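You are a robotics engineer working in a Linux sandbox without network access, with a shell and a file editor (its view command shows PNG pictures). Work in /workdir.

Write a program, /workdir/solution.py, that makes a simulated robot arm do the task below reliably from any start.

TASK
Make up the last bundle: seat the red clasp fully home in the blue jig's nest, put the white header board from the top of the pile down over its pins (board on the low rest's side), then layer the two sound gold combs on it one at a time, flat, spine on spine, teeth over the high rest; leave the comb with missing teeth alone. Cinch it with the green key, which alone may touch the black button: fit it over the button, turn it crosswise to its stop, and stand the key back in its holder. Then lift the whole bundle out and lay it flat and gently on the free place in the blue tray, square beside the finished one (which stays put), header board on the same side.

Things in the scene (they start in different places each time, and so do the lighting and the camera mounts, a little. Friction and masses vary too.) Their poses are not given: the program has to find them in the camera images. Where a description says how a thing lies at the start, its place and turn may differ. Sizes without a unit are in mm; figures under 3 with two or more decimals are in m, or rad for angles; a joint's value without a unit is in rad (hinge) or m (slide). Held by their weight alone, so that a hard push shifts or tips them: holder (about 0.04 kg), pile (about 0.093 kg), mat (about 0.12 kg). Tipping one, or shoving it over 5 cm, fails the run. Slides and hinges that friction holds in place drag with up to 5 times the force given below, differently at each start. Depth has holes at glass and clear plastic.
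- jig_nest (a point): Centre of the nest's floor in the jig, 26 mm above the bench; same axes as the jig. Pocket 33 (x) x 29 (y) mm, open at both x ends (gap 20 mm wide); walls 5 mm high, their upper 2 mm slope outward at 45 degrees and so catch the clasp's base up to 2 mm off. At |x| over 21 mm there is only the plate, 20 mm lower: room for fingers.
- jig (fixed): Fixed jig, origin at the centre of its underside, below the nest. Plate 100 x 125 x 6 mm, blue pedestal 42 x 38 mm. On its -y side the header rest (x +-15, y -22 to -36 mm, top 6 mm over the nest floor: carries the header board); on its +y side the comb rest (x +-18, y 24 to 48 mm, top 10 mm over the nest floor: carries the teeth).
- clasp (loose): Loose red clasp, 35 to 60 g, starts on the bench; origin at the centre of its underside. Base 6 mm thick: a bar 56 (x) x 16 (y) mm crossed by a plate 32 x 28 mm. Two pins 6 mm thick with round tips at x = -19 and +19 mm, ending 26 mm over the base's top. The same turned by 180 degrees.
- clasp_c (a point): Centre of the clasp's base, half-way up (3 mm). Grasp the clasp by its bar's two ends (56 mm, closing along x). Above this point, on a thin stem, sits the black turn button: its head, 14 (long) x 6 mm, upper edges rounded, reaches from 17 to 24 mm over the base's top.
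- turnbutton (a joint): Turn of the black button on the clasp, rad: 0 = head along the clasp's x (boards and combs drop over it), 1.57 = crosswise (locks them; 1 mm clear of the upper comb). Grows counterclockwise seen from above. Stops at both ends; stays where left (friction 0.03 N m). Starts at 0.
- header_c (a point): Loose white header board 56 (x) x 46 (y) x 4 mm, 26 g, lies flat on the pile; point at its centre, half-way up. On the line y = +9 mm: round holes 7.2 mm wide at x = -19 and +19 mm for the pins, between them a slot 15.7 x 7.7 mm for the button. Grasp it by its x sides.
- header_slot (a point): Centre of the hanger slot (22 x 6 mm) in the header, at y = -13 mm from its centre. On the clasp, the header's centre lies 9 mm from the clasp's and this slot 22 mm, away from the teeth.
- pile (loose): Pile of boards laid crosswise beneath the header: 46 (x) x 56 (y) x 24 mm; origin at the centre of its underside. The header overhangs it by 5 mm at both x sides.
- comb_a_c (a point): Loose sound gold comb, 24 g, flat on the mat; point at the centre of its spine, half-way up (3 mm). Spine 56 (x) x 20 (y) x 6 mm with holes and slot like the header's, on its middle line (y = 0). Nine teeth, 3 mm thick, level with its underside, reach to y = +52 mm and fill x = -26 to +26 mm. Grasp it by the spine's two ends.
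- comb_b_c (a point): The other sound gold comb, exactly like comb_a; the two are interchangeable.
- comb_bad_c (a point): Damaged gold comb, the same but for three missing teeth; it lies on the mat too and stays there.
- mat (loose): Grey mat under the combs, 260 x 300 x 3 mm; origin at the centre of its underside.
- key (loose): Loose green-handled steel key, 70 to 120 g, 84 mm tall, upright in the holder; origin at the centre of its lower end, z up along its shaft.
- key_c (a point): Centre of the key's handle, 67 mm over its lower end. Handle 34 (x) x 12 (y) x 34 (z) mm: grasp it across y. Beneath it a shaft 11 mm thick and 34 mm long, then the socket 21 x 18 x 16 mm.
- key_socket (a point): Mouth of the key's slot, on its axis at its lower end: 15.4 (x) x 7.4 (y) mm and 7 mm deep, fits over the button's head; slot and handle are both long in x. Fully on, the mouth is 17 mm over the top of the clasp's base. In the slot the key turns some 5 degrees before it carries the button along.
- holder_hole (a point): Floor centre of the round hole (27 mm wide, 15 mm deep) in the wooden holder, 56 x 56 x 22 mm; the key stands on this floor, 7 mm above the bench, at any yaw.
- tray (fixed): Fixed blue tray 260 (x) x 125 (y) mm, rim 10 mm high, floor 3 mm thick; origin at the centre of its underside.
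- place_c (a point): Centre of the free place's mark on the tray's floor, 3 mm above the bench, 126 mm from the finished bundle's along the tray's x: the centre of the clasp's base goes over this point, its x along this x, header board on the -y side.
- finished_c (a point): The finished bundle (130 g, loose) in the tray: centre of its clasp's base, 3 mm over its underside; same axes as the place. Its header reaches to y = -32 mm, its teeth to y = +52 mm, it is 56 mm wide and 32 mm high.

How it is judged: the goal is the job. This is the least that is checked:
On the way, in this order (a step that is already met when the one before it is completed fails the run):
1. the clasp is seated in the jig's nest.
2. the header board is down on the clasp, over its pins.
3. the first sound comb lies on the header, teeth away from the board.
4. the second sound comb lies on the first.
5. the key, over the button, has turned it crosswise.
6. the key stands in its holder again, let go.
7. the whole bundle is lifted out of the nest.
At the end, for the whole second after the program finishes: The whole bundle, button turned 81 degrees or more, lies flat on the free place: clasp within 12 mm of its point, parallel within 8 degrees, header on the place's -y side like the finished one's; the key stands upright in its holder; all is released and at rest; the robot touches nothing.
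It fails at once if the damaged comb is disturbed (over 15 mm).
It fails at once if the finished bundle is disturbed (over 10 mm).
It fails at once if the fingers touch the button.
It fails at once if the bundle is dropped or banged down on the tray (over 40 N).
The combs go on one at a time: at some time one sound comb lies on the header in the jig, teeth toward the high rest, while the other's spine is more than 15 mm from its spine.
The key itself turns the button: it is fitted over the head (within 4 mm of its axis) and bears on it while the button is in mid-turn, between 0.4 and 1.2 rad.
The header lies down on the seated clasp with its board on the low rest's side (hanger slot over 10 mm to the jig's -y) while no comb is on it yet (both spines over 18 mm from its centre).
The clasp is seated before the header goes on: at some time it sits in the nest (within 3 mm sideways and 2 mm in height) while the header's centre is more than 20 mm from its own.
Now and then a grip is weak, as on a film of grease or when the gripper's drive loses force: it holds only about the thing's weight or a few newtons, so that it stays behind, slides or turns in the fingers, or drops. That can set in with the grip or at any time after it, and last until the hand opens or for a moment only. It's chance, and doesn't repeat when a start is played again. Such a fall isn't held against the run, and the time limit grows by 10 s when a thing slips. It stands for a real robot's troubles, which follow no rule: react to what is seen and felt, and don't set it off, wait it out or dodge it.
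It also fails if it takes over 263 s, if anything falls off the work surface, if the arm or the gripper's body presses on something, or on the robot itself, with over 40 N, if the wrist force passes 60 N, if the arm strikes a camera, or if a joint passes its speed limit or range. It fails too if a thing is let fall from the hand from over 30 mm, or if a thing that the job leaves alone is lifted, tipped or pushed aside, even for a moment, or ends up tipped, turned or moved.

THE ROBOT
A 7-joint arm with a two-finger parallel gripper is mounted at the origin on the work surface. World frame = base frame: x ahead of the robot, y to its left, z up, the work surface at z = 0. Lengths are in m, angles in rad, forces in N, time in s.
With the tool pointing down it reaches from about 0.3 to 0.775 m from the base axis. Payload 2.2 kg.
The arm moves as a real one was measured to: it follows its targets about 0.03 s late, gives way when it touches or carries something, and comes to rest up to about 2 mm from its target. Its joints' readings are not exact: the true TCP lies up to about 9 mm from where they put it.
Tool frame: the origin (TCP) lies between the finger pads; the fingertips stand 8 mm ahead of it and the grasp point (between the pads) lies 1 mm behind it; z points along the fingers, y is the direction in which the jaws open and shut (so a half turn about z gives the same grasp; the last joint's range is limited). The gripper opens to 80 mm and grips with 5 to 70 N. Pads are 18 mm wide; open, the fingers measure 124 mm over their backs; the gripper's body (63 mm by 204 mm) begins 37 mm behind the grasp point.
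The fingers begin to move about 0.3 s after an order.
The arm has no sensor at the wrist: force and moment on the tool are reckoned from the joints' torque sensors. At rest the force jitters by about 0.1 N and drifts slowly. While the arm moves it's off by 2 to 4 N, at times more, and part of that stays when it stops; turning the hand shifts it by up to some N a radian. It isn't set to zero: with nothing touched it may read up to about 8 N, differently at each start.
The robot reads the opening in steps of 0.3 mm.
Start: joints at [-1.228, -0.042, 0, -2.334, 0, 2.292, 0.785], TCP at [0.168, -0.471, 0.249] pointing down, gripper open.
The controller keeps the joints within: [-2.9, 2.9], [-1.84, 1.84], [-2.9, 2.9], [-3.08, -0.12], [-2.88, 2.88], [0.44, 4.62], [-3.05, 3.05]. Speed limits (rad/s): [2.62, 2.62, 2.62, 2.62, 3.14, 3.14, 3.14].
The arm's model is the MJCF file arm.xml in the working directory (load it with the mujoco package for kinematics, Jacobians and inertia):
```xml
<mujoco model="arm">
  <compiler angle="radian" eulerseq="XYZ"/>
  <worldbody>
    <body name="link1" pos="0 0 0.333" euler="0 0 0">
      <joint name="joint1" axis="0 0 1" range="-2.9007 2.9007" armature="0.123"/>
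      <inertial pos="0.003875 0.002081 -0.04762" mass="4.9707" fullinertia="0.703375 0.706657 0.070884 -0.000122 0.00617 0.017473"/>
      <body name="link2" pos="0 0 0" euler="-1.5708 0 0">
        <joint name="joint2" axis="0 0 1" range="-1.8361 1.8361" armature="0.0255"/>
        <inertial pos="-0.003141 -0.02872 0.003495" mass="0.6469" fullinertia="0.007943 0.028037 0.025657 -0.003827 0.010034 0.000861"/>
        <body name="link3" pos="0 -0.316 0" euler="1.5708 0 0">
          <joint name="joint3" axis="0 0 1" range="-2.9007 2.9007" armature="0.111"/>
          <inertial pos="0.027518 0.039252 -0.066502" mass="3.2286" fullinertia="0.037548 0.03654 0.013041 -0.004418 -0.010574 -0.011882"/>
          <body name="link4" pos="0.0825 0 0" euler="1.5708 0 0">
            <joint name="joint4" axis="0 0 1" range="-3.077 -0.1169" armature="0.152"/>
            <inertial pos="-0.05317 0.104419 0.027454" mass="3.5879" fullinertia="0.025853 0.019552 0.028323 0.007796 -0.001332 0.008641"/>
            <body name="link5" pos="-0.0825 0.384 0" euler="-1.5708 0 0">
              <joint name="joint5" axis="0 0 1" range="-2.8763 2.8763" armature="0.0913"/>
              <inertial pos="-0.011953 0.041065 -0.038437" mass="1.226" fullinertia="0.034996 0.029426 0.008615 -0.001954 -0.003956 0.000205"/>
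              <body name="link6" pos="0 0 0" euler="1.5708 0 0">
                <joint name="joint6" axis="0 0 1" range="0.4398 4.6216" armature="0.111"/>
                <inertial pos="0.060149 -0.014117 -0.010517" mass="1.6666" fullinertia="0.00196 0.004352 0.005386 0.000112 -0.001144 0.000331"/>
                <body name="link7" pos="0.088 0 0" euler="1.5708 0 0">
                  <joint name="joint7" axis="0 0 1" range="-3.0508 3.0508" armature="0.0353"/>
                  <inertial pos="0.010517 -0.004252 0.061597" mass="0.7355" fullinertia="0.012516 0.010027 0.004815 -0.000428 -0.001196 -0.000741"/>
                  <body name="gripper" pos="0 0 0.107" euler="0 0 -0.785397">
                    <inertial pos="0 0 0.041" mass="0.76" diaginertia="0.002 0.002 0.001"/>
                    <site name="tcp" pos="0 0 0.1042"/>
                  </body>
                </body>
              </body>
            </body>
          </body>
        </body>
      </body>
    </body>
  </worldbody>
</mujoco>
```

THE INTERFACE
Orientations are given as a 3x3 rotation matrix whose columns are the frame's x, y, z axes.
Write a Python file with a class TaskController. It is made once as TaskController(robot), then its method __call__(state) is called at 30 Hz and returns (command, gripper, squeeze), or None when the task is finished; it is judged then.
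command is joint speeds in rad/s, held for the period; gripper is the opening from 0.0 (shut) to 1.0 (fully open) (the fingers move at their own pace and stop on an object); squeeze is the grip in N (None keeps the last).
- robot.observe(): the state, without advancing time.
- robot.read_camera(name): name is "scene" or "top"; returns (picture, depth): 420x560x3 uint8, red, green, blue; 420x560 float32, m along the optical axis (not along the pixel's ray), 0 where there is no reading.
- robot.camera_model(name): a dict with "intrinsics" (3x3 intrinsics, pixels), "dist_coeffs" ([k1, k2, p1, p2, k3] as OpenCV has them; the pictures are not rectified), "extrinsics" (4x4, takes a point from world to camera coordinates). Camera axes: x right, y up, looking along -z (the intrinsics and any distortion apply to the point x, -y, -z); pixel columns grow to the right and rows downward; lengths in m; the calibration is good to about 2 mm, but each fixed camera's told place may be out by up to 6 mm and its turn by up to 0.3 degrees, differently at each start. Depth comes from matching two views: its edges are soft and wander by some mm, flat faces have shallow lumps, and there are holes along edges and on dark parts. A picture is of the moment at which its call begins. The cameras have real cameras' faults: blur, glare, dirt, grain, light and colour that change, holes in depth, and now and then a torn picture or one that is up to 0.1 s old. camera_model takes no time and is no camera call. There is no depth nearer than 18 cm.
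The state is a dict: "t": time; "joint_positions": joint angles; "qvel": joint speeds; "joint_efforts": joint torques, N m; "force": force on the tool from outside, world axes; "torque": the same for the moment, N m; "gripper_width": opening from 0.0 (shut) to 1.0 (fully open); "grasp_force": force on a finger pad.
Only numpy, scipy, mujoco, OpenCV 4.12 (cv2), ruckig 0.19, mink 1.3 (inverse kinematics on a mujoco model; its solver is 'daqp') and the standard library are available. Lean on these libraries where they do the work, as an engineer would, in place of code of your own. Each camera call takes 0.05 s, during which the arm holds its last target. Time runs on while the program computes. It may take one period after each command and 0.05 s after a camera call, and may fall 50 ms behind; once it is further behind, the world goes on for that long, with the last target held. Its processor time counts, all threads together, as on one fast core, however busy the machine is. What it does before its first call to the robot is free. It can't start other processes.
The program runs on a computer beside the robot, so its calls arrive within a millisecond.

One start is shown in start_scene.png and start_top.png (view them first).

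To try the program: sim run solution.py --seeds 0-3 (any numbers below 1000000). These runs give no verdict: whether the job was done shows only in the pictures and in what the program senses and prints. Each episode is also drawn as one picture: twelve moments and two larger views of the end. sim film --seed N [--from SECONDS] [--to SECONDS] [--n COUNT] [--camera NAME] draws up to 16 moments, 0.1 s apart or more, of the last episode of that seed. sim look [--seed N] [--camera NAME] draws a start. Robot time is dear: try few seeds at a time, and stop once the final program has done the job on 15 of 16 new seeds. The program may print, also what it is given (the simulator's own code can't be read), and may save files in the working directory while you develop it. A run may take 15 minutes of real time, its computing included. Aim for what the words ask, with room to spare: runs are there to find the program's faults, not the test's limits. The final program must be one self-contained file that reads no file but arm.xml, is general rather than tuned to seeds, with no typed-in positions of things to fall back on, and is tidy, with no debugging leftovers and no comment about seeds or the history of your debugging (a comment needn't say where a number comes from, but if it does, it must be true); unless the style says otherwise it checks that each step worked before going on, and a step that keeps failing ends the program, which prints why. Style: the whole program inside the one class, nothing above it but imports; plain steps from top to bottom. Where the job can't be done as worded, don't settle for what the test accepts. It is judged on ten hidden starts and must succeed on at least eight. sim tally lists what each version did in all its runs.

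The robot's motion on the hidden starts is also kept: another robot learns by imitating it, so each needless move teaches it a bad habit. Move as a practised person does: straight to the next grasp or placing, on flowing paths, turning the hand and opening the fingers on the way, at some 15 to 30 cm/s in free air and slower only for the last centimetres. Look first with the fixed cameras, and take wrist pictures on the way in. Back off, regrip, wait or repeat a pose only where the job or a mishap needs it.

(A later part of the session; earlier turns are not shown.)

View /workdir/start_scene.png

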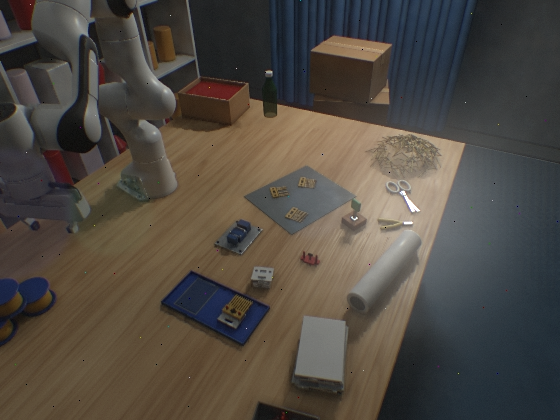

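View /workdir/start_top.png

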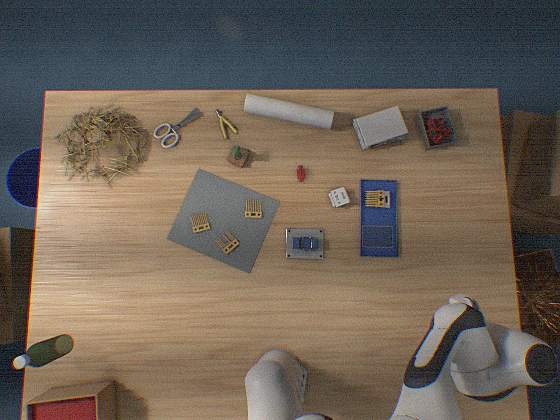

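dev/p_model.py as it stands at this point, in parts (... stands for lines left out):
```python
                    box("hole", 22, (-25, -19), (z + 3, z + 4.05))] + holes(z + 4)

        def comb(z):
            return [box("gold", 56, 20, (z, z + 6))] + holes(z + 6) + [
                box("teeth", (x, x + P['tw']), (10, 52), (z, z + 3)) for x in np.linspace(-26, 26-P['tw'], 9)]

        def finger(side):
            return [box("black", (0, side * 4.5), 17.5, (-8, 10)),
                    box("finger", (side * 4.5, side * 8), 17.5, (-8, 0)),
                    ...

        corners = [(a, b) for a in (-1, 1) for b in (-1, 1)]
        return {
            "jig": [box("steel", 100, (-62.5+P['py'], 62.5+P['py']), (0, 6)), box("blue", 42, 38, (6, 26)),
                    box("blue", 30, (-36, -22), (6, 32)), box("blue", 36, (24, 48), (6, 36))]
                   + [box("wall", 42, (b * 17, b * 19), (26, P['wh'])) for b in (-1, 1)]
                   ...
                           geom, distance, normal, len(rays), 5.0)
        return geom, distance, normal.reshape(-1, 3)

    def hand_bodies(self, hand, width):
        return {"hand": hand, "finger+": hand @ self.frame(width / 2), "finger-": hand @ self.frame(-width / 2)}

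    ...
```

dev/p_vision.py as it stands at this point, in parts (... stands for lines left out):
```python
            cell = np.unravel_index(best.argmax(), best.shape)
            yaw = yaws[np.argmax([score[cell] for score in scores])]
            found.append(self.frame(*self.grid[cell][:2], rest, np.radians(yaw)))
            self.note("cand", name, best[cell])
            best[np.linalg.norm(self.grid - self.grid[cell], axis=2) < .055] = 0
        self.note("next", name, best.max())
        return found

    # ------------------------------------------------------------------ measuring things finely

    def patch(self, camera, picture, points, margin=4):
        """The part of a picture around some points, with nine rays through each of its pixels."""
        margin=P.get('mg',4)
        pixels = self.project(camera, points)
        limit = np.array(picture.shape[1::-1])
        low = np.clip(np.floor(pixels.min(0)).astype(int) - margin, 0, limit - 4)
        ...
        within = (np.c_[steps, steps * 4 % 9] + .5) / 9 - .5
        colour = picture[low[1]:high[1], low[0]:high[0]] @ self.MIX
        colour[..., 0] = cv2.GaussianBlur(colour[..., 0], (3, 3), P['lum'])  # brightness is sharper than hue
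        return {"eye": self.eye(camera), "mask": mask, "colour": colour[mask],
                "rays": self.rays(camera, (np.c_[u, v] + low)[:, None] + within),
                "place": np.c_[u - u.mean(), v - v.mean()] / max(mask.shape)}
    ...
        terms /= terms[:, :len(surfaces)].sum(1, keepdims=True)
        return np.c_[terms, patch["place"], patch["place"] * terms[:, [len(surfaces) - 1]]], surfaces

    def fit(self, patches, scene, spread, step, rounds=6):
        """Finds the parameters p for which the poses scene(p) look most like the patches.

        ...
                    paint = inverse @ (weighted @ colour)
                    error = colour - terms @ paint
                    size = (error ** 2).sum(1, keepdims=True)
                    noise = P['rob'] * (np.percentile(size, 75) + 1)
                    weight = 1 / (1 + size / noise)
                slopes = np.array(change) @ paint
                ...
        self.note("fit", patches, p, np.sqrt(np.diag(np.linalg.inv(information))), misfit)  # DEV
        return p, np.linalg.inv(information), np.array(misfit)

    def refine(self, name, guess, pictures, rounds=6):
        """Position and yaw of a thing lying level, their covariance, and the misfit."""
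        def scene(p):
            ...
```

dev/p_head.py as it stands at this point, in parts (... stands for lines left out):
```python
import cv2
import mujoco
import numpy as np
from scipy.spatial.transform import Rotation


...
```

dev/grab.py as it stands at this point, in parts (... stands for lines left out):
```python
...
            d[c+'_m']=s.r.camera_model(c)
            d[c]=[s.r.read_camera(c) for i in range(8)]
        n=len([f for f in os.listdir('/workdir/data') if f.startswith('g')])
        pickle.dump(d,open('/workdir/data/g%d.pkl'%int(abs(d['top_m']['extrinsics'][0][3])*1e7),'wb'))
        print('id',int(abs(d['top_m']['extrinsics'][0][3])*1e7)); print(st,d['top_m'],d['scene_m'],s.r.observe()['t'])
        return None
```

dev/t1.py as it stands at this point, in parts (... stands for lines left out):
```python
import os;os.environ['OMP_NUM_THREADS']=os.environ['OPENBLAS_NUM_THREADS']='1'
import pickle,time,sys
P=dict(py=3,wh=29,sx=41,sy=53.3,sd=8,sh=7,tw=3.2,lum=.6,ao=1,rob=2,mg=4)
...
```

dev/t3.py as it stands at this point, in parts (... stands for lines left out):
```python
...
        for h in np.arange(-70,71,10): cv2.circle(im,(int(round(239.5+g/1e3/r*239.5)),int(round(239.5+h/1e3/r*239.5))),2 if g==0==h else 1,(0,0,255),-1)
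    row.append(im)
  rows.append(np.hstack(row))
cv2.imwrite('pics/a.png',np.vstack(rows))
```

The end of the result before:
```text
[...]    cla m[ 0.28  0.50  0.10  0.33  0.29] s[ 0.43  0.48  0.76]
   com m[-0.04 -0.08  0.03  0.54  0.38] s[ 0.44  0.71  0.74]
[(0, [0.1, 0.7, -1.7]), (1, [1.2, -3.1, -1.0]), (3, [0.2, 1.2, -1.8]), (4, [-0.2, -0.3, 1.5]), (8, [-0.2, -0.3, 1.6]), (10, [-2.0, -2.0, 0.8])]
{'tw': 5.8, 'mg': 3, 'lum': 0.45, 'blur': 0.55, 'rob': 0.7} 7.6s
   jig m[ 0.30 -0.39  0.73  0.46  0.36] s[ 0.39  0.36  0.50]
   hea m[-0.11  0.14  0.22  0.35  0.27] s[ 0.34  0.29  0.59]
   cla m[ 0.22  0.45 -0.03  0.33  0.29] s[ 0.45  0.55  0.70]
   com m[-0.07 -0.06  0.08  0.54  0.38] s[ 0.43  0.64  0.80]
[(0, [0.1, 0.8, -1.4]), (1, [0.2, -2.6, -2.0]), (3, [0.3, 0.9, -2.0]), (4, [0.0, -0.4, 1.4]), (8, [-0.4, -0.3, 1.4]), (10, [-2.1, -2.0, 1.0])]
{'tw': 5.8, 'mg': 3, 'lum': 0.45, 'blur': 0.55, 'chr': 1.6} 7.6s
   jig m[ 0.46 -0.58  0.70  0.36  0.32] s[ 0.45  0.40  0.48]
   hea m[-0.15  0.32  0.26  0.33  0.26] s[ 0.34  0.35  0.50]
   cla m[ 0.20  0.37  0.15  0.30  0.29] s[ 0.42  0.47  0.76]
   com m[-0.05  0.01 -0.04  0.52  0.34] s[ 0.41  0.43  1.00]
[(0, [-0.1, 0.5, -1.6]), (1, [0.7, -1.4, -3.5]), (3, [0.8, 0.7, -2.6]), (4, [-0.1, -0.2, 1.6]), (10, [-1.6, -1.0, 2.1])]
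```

```bash
cd /workdir; python - <<'E'
s=open('dev/p_model.py').read()
for k,v in {"(-62.5+P['py'], 62.5+P['py'])":"(-59.5, 65.5)","P['wh']":"29","P['sx']":"41","P['py']":"3","P['sy']":"53.3","P['sd']":"8","P['sh']":"7"}.items(): s=s.replace(k,v)
a=s.index('            return [box("gold"');b=s.index("        def finger")
s=s[:a]+'            return [box("gold", 56, 20, (z, z + 6)), box("teeth", 52, (10, 52), (z, z + 3))] + holes(z + 6)\n\n'+s[b:]
s=s.replace("    def hand_bodies(",'''    def gap(self, movers, others):
        """The least distance between two sets of bodies, up to 2 cm."""
        self.arrange({**others, **movers})
        first, second = (np.concatenate([self.geoms[name] for name in group]) for group in (movers, others))
        centre, radius = self.world_data.geom_xpos, self.world.geom_rbound
        apart = np.linalg.norm(centre[first, None] - centre[second], axis=2) - radius[first, None] - radius[second]
        return min((mujoco.mj_geomDistance(self.world, self.world_data, first[i], second[j], .02, None)
                    for i, j in np.argwhere(apart < .02)), default=.02)

    def hand_bodies(''')
open('dev/p_model.py','w').write(s)
s=open('dev/p_vision.py').read()
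s=s.replace("        margin=P.get('mg',4)\n","").replace("margin=4","margin=3").replace("P['lum']",".45").replace("P['rob'] * (np.percentile(size, 75) + 1)","np.percentile(size, 75) + 1")
s=s.replace('best[cell])\n','best[cell])  # DEV\n').replace('best.max())\n','best.max())  # DEV\n')
s=s.replace('"colour": colour[mask],','"colour": colour[mask], "pixels": np.c_[u, v] + low,')
s=s.replace("    def fit(self",'''    def align(self, camera, picture, poses, points, reach=6):
        """The shift across the line of sight, to the nearest pixel, that best lays the poses on the picture."""
        patch = self.patch(camera, picture, points, reach + 1)
        self.arrange(poses)
        terms, _ = self.layers(patch)
        solver = np.linalg.solve(terms.T @ terms + 1e-3 * np.eye(terms.shape[1]), terms.T)

        def misfit(shift):
            u, v = np.clip(patch["pixels"] + shift, 0, np.array(picture.shape[1::-1]) - 1).T
            colour = picture[v, u] @ self.MIX
            return (colour - terms @ (solver @ colour)).var(0).sum() / colour.var(0).sum()

        shift = min(np.array(list(np.ndindex(2 * reach + 1, 2 * reach + 1))) - reach, key=misfit)
        axes = self.cameras[camera]["pose"][:3, :3]
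        return axes[:, :2] @ shift * ((points.mean(0) - patch["eye"]) @ axes[:, 2]) / self.cameras[camera]["K"][0, 0]

    def fit(self''')
s+='''
    def survey(self):
        """Finds every thing and brings the top camera into agreement with the scene camera."""
        top, depth = self.set_up_camera("top")
        side, _ = self.set_up_camera("scene")
        chart = self.first_chart = self.chart(top, depth)
        free = np.ones(chart.shape[:2], bool)
        for names in (["finished"], ["jig"], ["key"], ["header"], ["clasp"], self.COMBS):
            for name, pose in zip(names, self.candidates(names[0], chart, len(names), free)):
                self.pose.update(self.with_support(name, pose))
                free &= np.linalg.norm(self.grid[..., :2] - pose[:2, 3], axis=2) > .055

        either_way = self.pose["header"], self.pose["header"] @ self.frame(y=-.018, yaw=np.pi)
        self.pose["header"] = min((self.refine("header", pose, "top", top) for pose in either_way),
                                  key=lambda result: result[1])[0]
        names = ["jig", "header", "clasp", "finished", *self.COMBS]
        above = np.array([self.refine(name, self.pose[name], "top", top)[0] for name in names])

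        jig = above[0, :3, 3]
        ray = jig + self.align("scene", side, {"jig": above[0]}, self.apply(above[0], self.corners["jig"]))
        ray -= self.eye("scene")
        shift = self.frame(*(self.eye("scene") - ray * self.eye("scene")[2] / ray[2] - jig))
        self.pose = {name: shift @ pose for name, pose in self.pose.items()}
        aside = np.array([self.refine(name, shift @ pose, "scene", side)[0] for name, pose in zip(names, above)])

        # The two views differ by a shift, a turn and a scale, fitted here in complex numbers.
        here, there = above[:, :2, 3] @ [1, 1j], aside[:, :2, 3] @ [1, 1j]
        trust = np.ones(len(names))
        for _ in range(6):
            gain, offset = np.polyfit(here, there, 1, w=np.sqrt(trust))
            trust = 1 / (1 + (np.abs(gain * here + offset - there) / .001) ** 2)
        self.note("agree", (gain * here + offset - there) * 1e3)  # DEV
        camera = self.cameras["top"]["pose"]
        foot = gain * complex(*camera[:2, 3]) + offset
        camera[:3, :3] = self.frame(yaw=np.angle(gain))[:3, :3] @ camera[:3, :3]
        camera[:3, 3] = foot.real, foot.imag, camera[2, 3] * abs(gain)
        for name, pose, other, a, b, share in zip(names, above, aside, gain * here + offset, there, trust / 2):
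            point = a + share * (b - a)
            yaw = np.angle((1 - share) * gain * complex(*pose[:2, 0]) + share * complex(*other[:2, 0]))
            self.pose.update(self.with_support(name, self.frame(point.real, point.imag, pose[2, 3], yaw)))

        self.measure_key({"top": top, "scene": side})
        fullness = {name: self.tooth_fullness(name, top) for name in self.COMBS}
        self.note("teeth", fullness)  # DEV
        self.sound_combs = sorted(self.COMBS, key=fullness.get)[1:]
        places = [self.pose["finished"] @ self.frame(x) for x in (-.126, .126)]
        self.free_place = max(places, key=lambda place: self.blueness(top, self.apply(place, self.corners["comb1"])))

    def measure_key(self, pictures):
        """The key and its holder, which stand turned independently of each other."""
        key, holder = self.pose["key"], self.pose["holder"]

        def scene(p):
            return {**self.pose, "key": self.frame(*p[:2]) @ key @ self.frame(yaw=p[2]),
                    "holder": self.frame(*p[:2]) @ holder @ self.frame(yaw=p[3])}

        points = np.vstack([self.apply(key, self.corners["key"]), self.apply(holder, self.corners["holder"])])
        patches = [self.patch(camera, picture, points, 4) for camera, picture in pictures.items()]
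        spread, step = [.01, .01, .5, 1], [.0015, .0015, .08, .1]
        p = self.fit(patches, scene, spread, step, 10)[0]
        key, holder = scene(p)["key"], scene(p)["holder"]
        patches = [self.patch(c, picture, self.apply(key, self.corners["key"])) for c, picture in pictures.items()]
        self.pose = scene(self.fit(patches, scene, spread[:3] + [.001], step)[0])

    def sample(self, picture, points):
        """The top picture's colours at points in space."""
        return cv2.remap(picture, np.float32(self.project("top", points))[None], None, cv2.INTER_LINEAR)[0]

    def blueness(self, picture, points):
        red, _, blue = np.median(self.sample(picture, points), 0)
        return (blue - red) / (blue + red)

    def tooth_fullness(self, name, picture):
        """How gold a comb's three faintest teeth are, compared with its other six."""
        x, y = np.meshgrid(np.r_[np.linspace(-.0243, .0243, 9), -.033, .033], np.linspace(.017, .047, 16))
        colours = self.sample(picture, self.apply(self.pose[name], np.dstack([x, y, 0 * x + .003])))
        gold = (colours @ [.5, .5, -1]).reshape(x.shape).mean(0)
        teeth = np.sort(gold[:9]) - gold[9:].min()
        return teeth[:3].mean() / teeth[3:].mean()
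'''
a=s.index("    def refine(");b=s.index("    def survey")
s=s[:a]+'''    def refine(self, name, guess, camera, picture):
        """The pose of a thing that rests as it does at the start, and the misfit."""
        def scene(p):
            return {**self.pose, **self.with_support(name, self.frame(*p[:2]) @ guess @ self.frame(yaw=p[2]))}

        patch = self.patch(camera, picture, self.apply(guess, self.corners[name]))
        p, _, misfit = self.fit([patch], scene, [.01, .01, .3], [.0015, .0015, .05])
        return scene(p)[name], misfit[0]

'''+s[b:]
s=s.replace("step, rounds=6)","step, rounds=8)")
open('dev/p_vision.py','w').write(s)
s=open('dev/p_head.py').read().replace("from scipy","from ruckig import InputParameter, Ruckig, Trajectory\nfrom scipy");open('dev/p_head.py','w').write(s)
E
cat > dev/p_steps.py <<'E'
    SPEED, CREEP = .3, .02  # m/s in free air, and where contact is expected
    SQUEEZE = 50.
    JOINT_SPEEDS = np.array([2.62] * 4 + [3.14] * 3)
    TOOL_TO_HAND = np.array([[0, 1, 0], [1, 0, 0], [0, 0, -1]])
    COMBS = ["comb1", "comb2", "comb3"]

    CELL = .003  # grid of the chart on which things are searched for
    MIX = np.array([[.3, .59, .11], [1.3, -1.3, 0], [-.5, -.5, 1]]).T  # RGB to brightness and two hues
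    COLOURS = {"wood": (180, 145, 105), "mat": (120, 118, 118), "red": (160, 50, 50), "black": (40, 35, 35),
               "white": (200, 200, 195), "hole": (100, 90, 80), "gold": (200, 165, 90), "teeth": (165, 142, 100),
               "steel": (160, 160, 160), "blue": (65, 90, 150), "wall": (70, 70, 80), "slope": (140, 140, 150),
               "green": (70, 150, 85), "brown": (130, 85, 55), "finger": (170, 170, 170), "body": (170, 170, 170)}
    # Per kind of thing: radius of its template, height it rests at, ground around it, symmetry in degrees.
    LOOKS = {"jig": (.085, 0, "wood", 360), "clasp": (.04, 0, "wood", 180), "header": (.052, .024, "wood", 180),
             "comb": (.062, .003, "mat", 360), "key": (.045, .007, "wood", 180),
             "finished": (.06, .003, "blue", 360)}

    def __init__(self, robot):
        self.robot = robot
        self.arm = mujoco.MjModel.from_xml_path("arm.xml")
        self.arm_data = mujoco.MjData(self.arm)
        self.build_world()
        x, y = np.indices((216, 432)) * self.CELL
        self.grid = np.dstack([x + .2, y - y.mean(), 0 * x])
        self.templates = {name: self.template(name) for name in self.geoms if name.rstrip("123") in self.LOOKS}
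        self.cameras, self.pose = {}, {}
        self.held = {}  # poses, in the hand's frame, of what it carries
        self.opening = .08
        self.trim = np.zeros(7)
        # The arm's error: seven joint offsets, and a shift and its gradient between arm and cameras.
        self.error = np.zeros(16)
        self.error_covariance = np.diag(np.square([.004] * 7 + [.005, .005, .002] + [.003] * 6))
        self.job = self.make_bundle()

    def __call__(self, state):
        self.state = state
        try:
            return next(self.job), self.opening / .08, self.SQUEEZE
        except self.Failed as reason:
            print(f"Stopped at {state['t']:.1f} s: {reason}")
        except StopIteration:
            print(f"The bundle lies in the tray after {state['t']:.1f} s.")
        return None

    # ------------------------------------------------------------------ the job

    def make_bundle(self):
        self.q = np.array(self.state["joint_positions"])
        self.last_q, self.home = self.q.copy(), self.target()
        self.survey()
        self.nest = self.pose["jig"] @ self.frame(z=.026)
        yield from self.stack("clasp", height=0, engaged=.005)
        yield from self.stack("header", height=.006, engaged=.026)
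        yield from self.stack(self.sound_combs[0], height=.010, engaged=.022)
        yield from self.stack(self.sound_combs[1], height=.016, engaged=.016)
        yield from self.cinch()
        yield from self.lay_in_tray()

    def stack(self, name, height, engaged):
        """Puts a thing in the jig, `height` over the nest's floor; it is guided for the last `engaged` m."""
        seat = self.nest @ self.frame(z=height)
        seat = yield from self.pick([name], seat)
        yield from self.travel(self.hand_for(self.frame(z=engaged + .012) @ seat))
        self.look_at_hand()
        yield from self.insert(seat, engaged)
        miss = self.apply(np.linalg.inv(self.nest), self.carried()[name][:3, 3])
        self.note("seated", name, miss * 1e3)  # DEV
        self.nest = self.nest @ self.frame(*(miss[:2] * [.8, .5]))
        yield from self.release()

    def cinch(self):
        seat = self.nest @ self.frame(z=.023)
        seat = yield from self.pick(["key"], seat)
        stand = self.carried()["key"]
        yield from self.travel(self.hand_for(self.frame(z=.02) @ seat), rise=.025)
        self.look_at_hand()
        yield from self.insert(seat, .007)
        self.note("seated", "key", self.apply(np.linalg.inv(self.nest), self.carried()["key"][:3, 3]) * 1e3)  # DEV
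        yield from self.turn_key()
        yield from self.travel(self.hand_for(self.frame(z=.027) @ stand))
        yield from self.insert(stand, .015)
        yield from self.release()

    def turn_key(self):
        start, first = self.target(), self.hand()
        idle = self.state["torque"][2]
        angles = np.r_[self.profile(1.45, 1.3, 5, .25), np.arange(1.45, 1.9, .25 * self.DT)[1:]]
        for angle in angles:
            yield self.drive(start @ self.frame(yaw=angle), settle=False)
            turned = self.angles(np.linalg.inv(first) @ self.hand())[0]
            self.note("turn", angle, turned, self.state["torque"][2] - idle)  # DEV
            if turned > 1.4 and idle - self.state["torque"][2] > .45:
                break
        yield from self.glide(start @ self.frame(yaw=turned - .07))

    def lay_in_tray(self):
        yield from self.pick(["clasp", "header", *self.sound_combs], self.free_place)
        place = self.free_place @ np.linalg.inv(self.nest) @ self.carried()["clasp"]
        yield from self.travel(self.hand_for(self.frame(z=.006) @ place), drop=.02, arrive=self.CREEP)
        yield from self.press(.012, 4)
        yield from self.release()
        yield from self.glide(self.frame(z=.07) @ self.target())

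    # ------------------------------------------------------------------ picking and placing

    def choose_grip(self, names, goal):
        """The grasp, and the way round to put the thing down, that need least turning and leave room."""
        name, pose = names[0], self.pose[names[0]]
        others = {n: p for n, p in self.pose.items() if n not in names}
        goals = [goal, goal @ self.frame(yaw=np.pi)]
        if len(names) > 1:
            goals = [goal @ np.linalg.inv(self.nest) @ pose]
        elif name not in ("clasp", "key"):
            goals = [goal]
        best = None
        for lean in np.radians([0, 10, 20, 30, 40, 48]):
            for goal, flip, tilt in ((g, f, t) for g in goals for f in (0, np.pi) for t in {lean, -lean}):
                if name == "key":
                    grip = self.frame(z=.072, yaw=flip + np.pi / 2, tilt=tilt)
                else:
                    tips = -.001 - .002 * lean if name == "header" else .001
                    grip = self.frame(z=tips + .008 * np.cos(lean) + .009 * np.sin(lean), yaw=flip, tilt=tilt)
                hands = [pose @ grip, goal @ grip] + ([goal @ self.frame(yaw=1.8) @ grip] if name == "key" else [])
                wrist = np.array([self.wrist(hand) for hand in [self.target(), *hands]])
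                room = min(self.gap(self.hand_bodies(self.frame(z=z) @ hand, self.span(name) + .018), others)
                           for hand in hands for z in (0, .025))
                cost = (np.abs(np.diff(wrist)).sum() + 10 * lean + 3000 * max(.007 - room, 0)
                        + 1000 * max(np.abs(wrist[1:]).max() - 2.85, 0)
                        + hands[1][:3, 2] @ (self.eye("scene") - hands[1][:3, 3]))
                if name == "key" and wrist[3] > wrist[2]:
                    cost += 1000
                if best is None or cost < best[0]:
                    best = cost, grip, goal
                    chosen = lean, room, wrist  # DEV
            if best[0] < 10 * lean + 1:
                break
        self.note("grip", name, *chosen)  # DEV
        return best[1:]

    @staticmethod
    def span(name):
        return .012 if name == "key" else .056

    def pick(self, names, goal):
        """Grasps the first of the named things, which carries the others. Returns the goal as it will be met."""
        name = names[0]
        grip, goal = self.choose_grip(names, goal)
        grasp = self.pose[name] @ grip
        first = not self.error.any()
        self.opening = .08 if first else max(self.span(name) + .018, self.opening)
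        if first:
            yield from self.travel(self.facing_camera(self.frame(z=.055) @ grasp), rise=0)
            self.look_at_hand()
        floor = self.pose[name][2, 3]
        if floor < .005:
            doubt = .012 if first else .004
            yield from self.travel(self.frame(z=doubt) @ grasp, rise=0 if first else .03, drop=.02, arrive=self.CREEP)
            if (yield from self.press(2 * doubt + .004, 3)):
                tips = min(self.apply(pose, self.corners[n])[:, 2].min()
                           for n, pose in self.hand_bodies(self.hand(), self.width()).items())
                self.learn(np.array([[0, 0, 1.]]), [floor - tips], .0003)
            if first:
                yield from self.glide(grasp)
        else:
            yield from self.travel(grasp, rise=.03, drop=.035, opening=self.span(name) + .018)
        self.opening = self.span(name) - .008
        yield from self.glide(grasp)
        for _ in range(45):
            yield self.drive(grasp, settle=self.width() > self.span(name) + .006)
            if self.state["grasp_force"] > .8 * self.SQUEEZE:
                break
        self.note("closed", name, self.width(), self.state["grasp_force"])  # DEV
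        if abs(self.width() - self.span(name)) > .002:
            raise self.Failed(f"the {name} is not in the fingers")
        # Closing centres and squares the thing between the fingers.
        inside = np.linalg.inv(grip)
        inside[1:3, 3] = (np.linalg.inv(self.hand()) @ self.pose[name])[1:3, 3]
        base = inside @ np.linalg.inv(self.pose[name])
        self.held = {n: base @ self.pose.pop(n) for n in names}
        return goal

    def facing_camera(self, hand):
        """The hand, turned no more than it takes for the scene camera to see both fingertips."""
        x, y, _ = hand[:3, :3].T @ (self.eye("scene") - hand[:3, 3])
        off = np.arctan(-x / y)
        return hand @ self.frame(yaw=off - np.clip(off, -.65, .65))

    def carried(self):
        hand = self.hand()
        return {name: hand @ inside for name, inside in self.held.items()}

    def hand_for(self, pose):
        """Where the hand must be for the thing in it to have this pose."""
        return pose @ np.linalg.inv(next(iter(self.held.values())))

    def look_at_hand(self):
        """Measures where the fingers really are, and how the thing sits between them."""
        picture, _ = self.photograph("scene", 3)
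        self.state = self.robot.observe()
        hand, width = self.hand(), self.width()
        self.note("look", picture)  # DEV
        across = np.linalg.svd([hand[:3, 3] - self.eye("scene")])[2][1:]
        start = np.zeros(2)

        def scene(p):
            moved = self.frame(*(start + p[:2]) @ across) @ hand
            return {**self.pose, **self.hand_bodies(moved, width),
                    **{name: moved @ self.frame(y=p[2]) @ inside for name, inside in self.held.items()}}

        def outline():
            poses = scene(np.zeros(3))
            return np.vstack([self.apply(poses[n], self.corners[n]) for n in ["finger+", "finger-", *self.held]])

        if not self.held:
            start = across @ self.align("scene", picture, scene(np.zeros(3)), outline())
        p, _, _ = self.fit([self.patch("scene", picture, outline())], scene, [.005] * 3, [.0015] * 3)
        self.note("saw", (start + p[:2]) * 1e3, p[2] * 1e3)  # DEV
        self.learn(across, start + p[:2], .0006)
        self.held = {name: self.frame(y=.7 * p[2]) @ inside for name, inside in self.held.items()}

    def insert(self, seat, engaged):
        """Lowers the thing in the hand to its seat, feeling around for the way in if it is stopped short."""
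        name = next(iter(self.held))
        for x, y in [(0, 0), (0, 1), (0, -1), (1, 0), (-1, 0), (1, 1), (-1, 1), (-1, -1), (1, -1), (0, 2), (0, -2)]:
            aim = seat @ self.frame(.0015 * x, .0015 * y)
            yield from self.glide(self.hand_for(self.frame(z=engaged + .003) @ aim), .04, self.CREEP)
            stopped = yield from self.press(engaged + .009, 10, hurry=(.009, engaged - .002))
            short = self.carried()[name][2, 3] - seat[2, 3]
            self.note("insert", name, x, y, stopped, short * 1e3)  # DEV
            if short < min(.003, .35 * engaged):
                return
            yield from self.glide(self.frame(z=engaged + .002 - short) @ self.target())
        raise self.Failed(f"the {name} does not go home")

    def release(self):
        self.opening = self.width() + .016
        self.pose.update(self.carried())
        self.note("release")  # DEV
        self.held = {}
        target = self.target()
        for _ in range(45):
            yield self.drive(target, settle=False)
            if self.width() > self.opening - .008:
                return
E
cat > dev/p_arm.py <<'E'

    # ------------------------------------------------------------------ moving

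    def travel(self, goal, rise=.015, drop=0., arrive=0., opening=None):
        """One flowing move: straight up by `rise`, across as low as there is room, straight down by `drop`."""
        start, end = self.coordinates(self.target()), self.coordinates(goal)
        level = (end - start) * [1, 1, 0, 1, 1, 1]
        turn = max(abs(level[3]), abs(self.wrist(goal) - self.wrist(self.target())))
        length = max(np.hypot(*level[:2]), .13 * turn, .25 * np.hypot(*level[4:]), 1e-4)
        across = self.profile(length, self.SPEED) / length
        moving = np.searchsorted(across * length, [.002, length - .002])

        def room(where):
            hand = self.frame(*where)
            bodies = {**self.hand_bodies(hand, self.width()), **{n: hand @ p for n, p in self.held.items()}}
            return self.gap(bodies, self.pose)

        lowest = max(start[2] + rise * 1.3, end[2] + drop * 1.3)
        for height in lowest + np.arange(0, .12, .012):
            up, down = self.profile(height - start[2], self.SPEED), self.profile(height - end[2], .2, end=arrive)
            begin = max(np.searchsorted(up, max(rise, .7 * up[-1])) - moving[0], 0)
            sink = begin + moving[1] - np.searchsorted(down, down[-1] - max(drop, .7 * (height - lowest)))
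            sink = max(sink, len(up) - 4, begin + len(across) - len(down), 0)
            ticks = np.arange(max(sink + len(down), len(up)))
            share, raised, sunk = (np.interp(ticks, delay + np.arange(len(part)), part, left=0)
                                   for delay, part in ((begin, across), (0, up), (sink, down)))
            path = start + np.outer(share, level)
            path[:, 2] += raised - sunk
            marks = np.arange(.01, length - .005, .02)
            if all(room(path[np.searchsorted(share, mark / length)]) > min(.012, min(mark, length - mark) / 3)
                   for mark in marks):
                break
        self.note("travel", height - lowest, height, len(path) / 30)  # DEV
        for where, done in zip(path, share):
            if opening and done > .3:
                self.opening = opening
            yield self.drive(self.frame(*where))

    def glide(self, goal, speed=.2, arrive=0.):
        """A short straight move."""
        start = self.coordinates(self.target())
        change = self.coordinates(goal) - start
        length = max(np.linalg.norm(change[:3]), .13 * np.linalg.norm(change[3:]), 1e-4)
        for done in self.profile(length, speed, end=arrive):
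            yield self.drive(self.frame(*start + change * done / length))

    def press(self, depth, force, hurry=(0, 0)):
        """Creeps down until something resists with `force`, then eases off. False if nothing does in `depth`.

        Between the two depths in `hurry` no contact is expected, and the hand goes faster.
        """
        start, done, speed = self.target(), 0., self.CREEP
        idle = [self.state["force"][2]]
        while True:
            speed += np.clip((.05 if hurry[0] < done < hurry[1] else self.CREEP) - speed, -.015, .015)
            done += speed * self.DT
            yield self.drive(self.frame(z=-done) @ start, settle=done < .003)
            lag = self.hand()[2, 3] - (start[2, 3] - done) - speed * self.DT
            push = self.state["force"][2] - np.median(idle)
            if lag < .0005:
                idle.append(self.state["force"][2])
            if lag > .001 and push > force or lag > .008 or push > 20:
                rest = self.hand()
                self.note("press", lag * 1e3, push, (rest - start)[:2, 3] * 1e3)  # DEV
                yield from self.glide(self.frame(*(rest - start)[:3, 3]) @ start)
                return True
            if done - lag > depth:
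                return False

    def profile(self, distance, speed, acceleration=1., end=0.):
        """The distance covered at each tick of a smooth move from rest to the speed `end`."""
        if distance < 1e-6:
            return np.zeros(1)
        move, course = InputParameter(1), Trajectory(1)
        move.target_position, move.target_velocity = [distance], [end if distance > .002 else 0]
        move.current_position = [0]
        move.max_velocity, move.max_acceleration, move.max_jerk = [speed], [acceleration], [8 * acceleration]
        Ruckig(1).calculate(move, course)
        times = np.linspace(0, course.duration, int(course.duration / self.DT) + 2)[1:]
        return np.array([course.at_time(t)[0][0] for t in times])

    # ------------------------------------------------------------------ the arm

    def drive(self, hand, settle=True):
        """Joint speeds that take the hand to a pose in one tick.

        With `settle`, what friction holds the joints back by is trimmed away; without, the arm gives way.
        """
        q = self.q.copy()
        for _ in range(2):
            pose, jacobian, _ = self.kinematics(q)
            miss = np.r_[(hand - pose)[:3, 3], Rotation.from_matrix(hand[:3, :3] @ pose[:3, :3].T).as_rotvec()]
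            give = jacobian.T * np.array([1, 1, .05, 1, 1, 1, 1])[:, None]  # keeps the elbow up
            q += give @ np.linalg.solve(jacobian @ give + 1e-6 * np.eye(6), miss)
        q = np.clip(q, self.arm.jnt_range[:, 0] + .03, self.arm.jnt_range[:, 1] - .03)
        step = q - self.q
        step /= max(1, np.abs(step / (.85 * self.JOINT_SPEEDS * self.DT)).max())
        trim = self.trim
        if settle:
            slow = np.abs(self.q - self.last_q) < .2 * self.DT
            trim = np.clip(trim + .25 * slow * (self.last_q - self.state["joint_positions"]), -.008, .008)
        speeds = (step + trim - self.trim) / self.DT
        self.last_q, self.q, self.trim = self.q, self.q + step, trim
        return speeds

    def kinematics(self, q):
        """The hand's corrected pose, its Jacobian, and how its position depends on the arm's error."""
        self.arm_data.qpos[:] = q
        mujoco.mj_kinematics(self.arm, self.arm_data)
        mujoco.mj_comPos(self.arm, self.arm_data)
        jacobian = np.zeros((6, 7))
        mujoco.mj_jacSite(self.arm, self.arm_data, jacobian[:3], jacobian[3:], 0)
        position = self.arm_data.site_xpos[0]
        effect = np.c_[jacobian[:3], np.kron([1, position[0] - .5, position[1]], np.eye(3))]
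        pose = np.eye(4)
        pose[:3, :3] = self.arm_data.site_xmat[0].reshape(3, 3) @ self.TOOL_TO_HAND
        pose[:3, 3] = position + effect @ self.error
        return pose, jacobian, effect

    def learn(self, directions, offsets, noise):
        """Kalman update from finding the hand off by `offsets` along `directions`."""
        rows = directions @ self.kinematics(self.state["joint_positions"])[2]
        spread = rows @ self.error_covariance @ rows.T + noise ** 2 * np.eye(len(rows))
        gain = self.error_covariance @ rows.T @ np.linalg.inv(spread)
        self.note("learn", np.array(offsets) * 1e3, np.sqrt(np.diag(spread)) * 1e3)  # DEV
        self.error += gain @ offsets
        self.error_covariance -= gain @ rows @ self.error_covariance

    def hand(self):
        return self.kinematics(self.state["joint_positions"])[0]

    def target(self):
        return self.kinematics(self.q)[0]

    def width(self):
        return self.state["gripper_width"] * .08

    def wrist(self, hand):
        """About the angle that the last joint needs for a pose of the hand."""
        return (np.arctan2(hand[1, 3], hand[0, 3]) - self.angles(hand)[0] + .75 * np.pi) % (2 * np.pi) - np.pi

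    def coordinates(self, hand):
        """Position, yaw, tilt and roll, the yaw counted so that moves keep the last joint within its range."""
        yaw = np.arctan2(hand[1, 3], hand[0, 3]) - np.pi / 4 - self.wrist(hand)
        return np.r_[hand[:3, 3], yaw, self.angles(hand)[1:]]
E
sed -i 's/self.BLUR/.55/' dev/p_vision.py
cat > dev/wrap.py <<'E'


import pickle, os, copy, traceback
np.set_printoptions(precision=2, suppress=True, linewidth=200)
Base = TaskController
class TaskController(Base):
    def __init__(s, robot):
        s.log = []; s.ev = []; s.shots = []; s.quiet = False
        super().__init__(robot)
    def photograph(s, name, count):
        p, d = super().photograph(name, count)
        if not s.held or name == 'top': s.shots.append((s.state['t'], name, p.astype('f2'), (d*1e4).clip(0,65000).astype('u2')))
        return p, d
    def snap(s, tag, pic):
        s.ev.append((tag, s.state['t'], dict(pic=pic.astype('f2'), hand=s.hand(), width=s.width(), pose=copy.deepcopy(s.pose), held=copy.deepcopy(s.held), nest=s.nest.copy(), state=s.state, error=s.error.copy(), cov=s.error_covariance.copy())))
    def note(s, tag, *a):
        t = s.state['t']
        if tag == 'look': return s.snap(a[1] if len(a) > 1 else tag, a[0])
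        if tag == 'fit':
            return s.ev.append((tag, t, [{k: p[k] for k in ('mask', 'colour', 'model')} for p in a[0]], *a[1:]))
        s.ev.append((tag, t, *a))
        if tag not in ('cand', 'next', 'turn', 'travel', 'release') and not s.quiet:
            print('%.2f' % t, tag, *[round(float(x), 4) if isinstance(x, float) else {k: round(float(v), 2) for k, v in x.items()} if isinstance(x, dict) else x for x in a])
    def __call__(s, st):
        try: r = super().__call__(st)
        except Exception:
            print(traceback.format_exc()); r = None
        s.log.append((st, s.hand(), s.target(), s.opening, list(s.held)))
        if r is None:
            i = int(abs(s.robot.camera_model('top')['extrinsics'][0][3]) * 1e7); print('id', i)
            pickle.dump(dict(log=s.log, ev=s.ev, cams=s.cameras), open('/workdir/data/g%d.pkl' % i, 'wb'))
            pickle.dump(s.shots[:28], open('/workdir/data/h%d.pkl' % i, 'wb'))
        return r
E
cat > dev/run.sh <<'E'
cd /workdir; cat dev/p_{head,steps,arm,vision,model}.py > dev/full.py; cat dev/full.py dev/wrap.py $2 > dev/try.py
[ -z "$1" ] && exit
sim run dev/try.py --seeds $1 > /tmp/o.txt; cat /tmp/o.txt >> dev/all_runs.txt
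awk '/^seed [0-9]+:/{gsub(":","",$2); s=$2} /^ *id /{system("mv data/g"$2".pkl data/r"s".pkl; mv data/h"$2".pkl data/p"s".pkl")}' /tmp/o.txt; cat /tmp/o.txt
E
cat > dev/lib.py <<'E'
import os;os.environ['OMP_NUM_THREADS']=os.environ['OPENBLAS_NUM_THREADS']='1'
import pickle,time,sys
exec(''.join(open('dev/%s.py'%n).read() for n in ('p_head','p_steps','p_arm','p_vision','p_model','wrap')))
cv2.setNumThreads(1)
class R:
    def __init__(s,d): s.d=d;s.i=0
    def camera_model(s,c): return s.d[c+'_m']
    def read_camera(s,c): s.i+=1; return s.d[c][s.i%8]
def show(p,S=150):
    o=[]
    for k in ('colour','model'):
        im=np.zeros((max(p['mask'].shape),)*2+(3,)); im[:p['mask'].shape[0],:p['mask'].shape[1]][p['mask']]=p[k]@np.linalg.inv(TaskController.MIX)
        o.append(cv2.resize(np.clip(im[...,::-1]*1.2,0,255).astype('u1'),(S,S),interpolation=cv2.INTER_CUBIC))
    return np.vstack(o)
def sheet(rows,f='pics/a.png'):
    rows=[np.hstack(r) for r in rows if len(r)];W=max(r.shape[1] for r in rows)
    cv2.imwrite(f,np.vstack([np.pad(r,((0,0),(0,W-r.shape[1]),(0,0))) for r in rows]))
load=lambda f:pickle.load(open('data/%s.pkl'%f,'rb'))
E
cat > dev/t5.py <<'E'
from lib import *
rows=[[],[]]
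for i in range(12):
    d=load('s%d'%i);c=TaskController(R(d));c.state=d['st'];c.q=c.state['joint_positions'].copy();t=time.time();c.survey();print('SEED',i,time.time()-t,np.degrees(c.angles(c.pose['key'])[0]))
    rows[i//6]+=[show(p,160) for p in [e for e in c.ev if e[0]=='fit'][-2][2]]
    c.nest=c.pose['jig']@c.frame(z=.026);t=time.time();c.quiet=True
    for n,h in (('clasp',0),('header',.006),(c.sound_combs[0],.01),(c.sound_combs[1],.016),('key',.023)):
        c.choose_grip([n],c.nest@c.frame(z=h)); e=c.ev[-1]
        if e[3]>0 or e[4]<.012: print('   ',e)
    print(time.time()-t)
sheet(rows)
E
python dev/t5.py
```

View /workdir/pics/a.png

```text
0.00 agree [-0.56+0.69j  0.16+0.07j -0.27-0.43j  0.46+0.06j -0.31-0.01j -0.07-0.62j  0.45+0.41j]
0.00 teeth {'comb1': 0.92, 'comb2': 0.88, 'comb3': 0.2}
SEED 0 3.8443143367767334 -16.7382471770484
0.17878103256225586
0.00 agree [-1.45+0.75j  0.41-0.38j -0.39-0.4j   0.5 +0.24j  0.21+0.48j -0.01-0.47j -2.27+3.21j]
0.00 teeth {'comb1': 0.92, 'comb2': 0.18, 'comb3': 0.76}
SEED 1 3.389907121658325 -4.155346741917499
    ('grip', 0.0, 'clasp', np.float64(0.0), 0.007947333079390178, array([0.79, 2.33, 2.23]))
    ('grip', 0.0, 'header', np.float64(0.6981317007977318), 0.008827681169942241, array([0.79, 2.33, 2.23]))
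0.16887450218200684
0.00 agree [-0.34+0.43j  4.01+0.35j -1.14-0.1j   0.26-0.35j -0.14+0.35j  0.24-0.36j  0.24-0.02j]
0.00 teeth {'comb1': 0.87, 'comb2': 0.73, 'comb3': 0.16}
SEED 2 3.5546927452087402 132.19728585390268
    ('grip', 0.0, 'header', np.float64(0.17453292519943295), 0.013999999999999986, array([0.79, 0.56, 2.42]))
0.24139165878295898
0.00 agree [-0.37+0.02j  0.29+0.06j -0.52-0.34j  0.35+0.17j  0.09+0.12j -0.35+0.04j  0.42-0.15j]
0.00 teeth {'comb1': 0.9, 'comb2': 0.79, 'comb3': 0.13}
SEED 3 4.378809452056885 162.63680906835359
    ('grip', 0.0, 'header', np.float64(0.17453292519943295), 0.01400000000000002, array([0.79, 2.1 , 2.51]))
0.14670515060424805
0.00 agree [-0.62+1.09j -0.47-0.3j  -0.3 +1.37j  0.42-0.26j  0.01-0.21j  0.2 -0.14j  0.18-0.12j]
0.00 teeth {'comb1': 0.9, 'comb2': 0.9, 'comb3': 0.15}
SEED 4 3.0231025218963623 160.32490273703917
0.14750909805297852
0.00 agree [ 0.17+0.94j  0.79-0.83j  0.67+1.89j -0.5 -0.2j   0.08-0.36j  0.07-0.32j -0.38+0.29j]
0.00 teeth {'comb1': 0.94, 'comb2': 0.1, 'comb3': 0.92}
SEED 5 4.320166826248169 129.66455809462963
0.2148127555847168
0.00 agree [ 0.35-0.39j -0.09-0.17j  0.03-0.16j -0.07+0.26j -0.51+0.26j -0.03-0.j    0.29+0.22j]
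0.00 teeth {'comb1': 0.9, 'comb2': 0.16, 'comb3': 0.92}
SEED 6 3.4513132572174072 7.222608585029081
0.12821698188781738
0.00 agree [-0.48-0.32j  0.07-0.13j  0.38-0.24j  0.05+0.59j  0.09-0.11j  0.03+0.05j -0.2 +0.2j ]
0.00 teeth {'comb1': 0.89, 'comb2': 0.91, 'comb3': 0.19}
SEED 7 2.851123332977295 12.264153072992618
0.16334962844848633
0.00 agree [ 0.11+0.38j -0.11-0.74j -0.42-0.38j  0.02+0.44j  0.5 -0.01j  0.46+0.07j -1.29+0.07j]
0.00 teeth {'comb1': 0.86, 'comb2': 0.14, 'comb3': 0.77}
SEED 8 2.802361488342285 27.680244793934275
    ('grip', 0.0, 'header', np.float64(0.17453292519943295), 0.01399999999999999, array([0.79, 1.92, 2.57]))
0.22056841850280762
0.00 agree [-0.26+1.67j  0.15-0.08j -0.65+0.22j  0.27-0.35j -0.42-0.28j  0.24-0.09j  0.27+0.09j]
0.00 teeth {'comb1': 0.91, 'comb2': 0.9, 'comb3': 0.14}
SEED 9 2.971099376678467 -2.2990580156465072
    ('grip', 0.0, 'clasp', np.float64(0.3490658503988659), 0.006749863611577499, array([0.79, 0.08, 2.23]))
    ('grip', 0.0, 'header', np.float64(0.3490658503988659), 0.00750784294148617, array([0.79, 1.83, 2.23]))
    ('grip', 0.0, 'comb2', np.float64(0.3490658503988659), 0.007507842941486179, array([ 0.79,  0.69, -0.91]))
    ('grip', 0.0, 'comb1', np.float64(0.3490658503988659), 0.008912406374125657, array([ 0.79, -0.66, -0.91]))
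0.24623584747314453
0.00 agree [-0.35+0.31j -0.19+0.09j  0.71-0.83j  0.03+0.45j -0.05+0.27j  0.16-0.1j   0.04-1.19j]
0.00 teeth {'comb1': 0.94, 'comb2': 0.15, 'comb3': 0.8}
SEED 10 2.5643231868743896 10.95113602126622
0.17727899551391602
0.00 agree [-0.58+0.92j  0.39-0.95j -0.49-0.08j  0.33+0.15j -0.09+0.25j  0.03+0.13j  0.32-0.53j]
0.00 teeth {'comb1': 0.91, 'comb2': 0.91, 'comb3': 0.19}
SEED 11 3.014103651046753 161.09855483940277
0.15607786178588867
```

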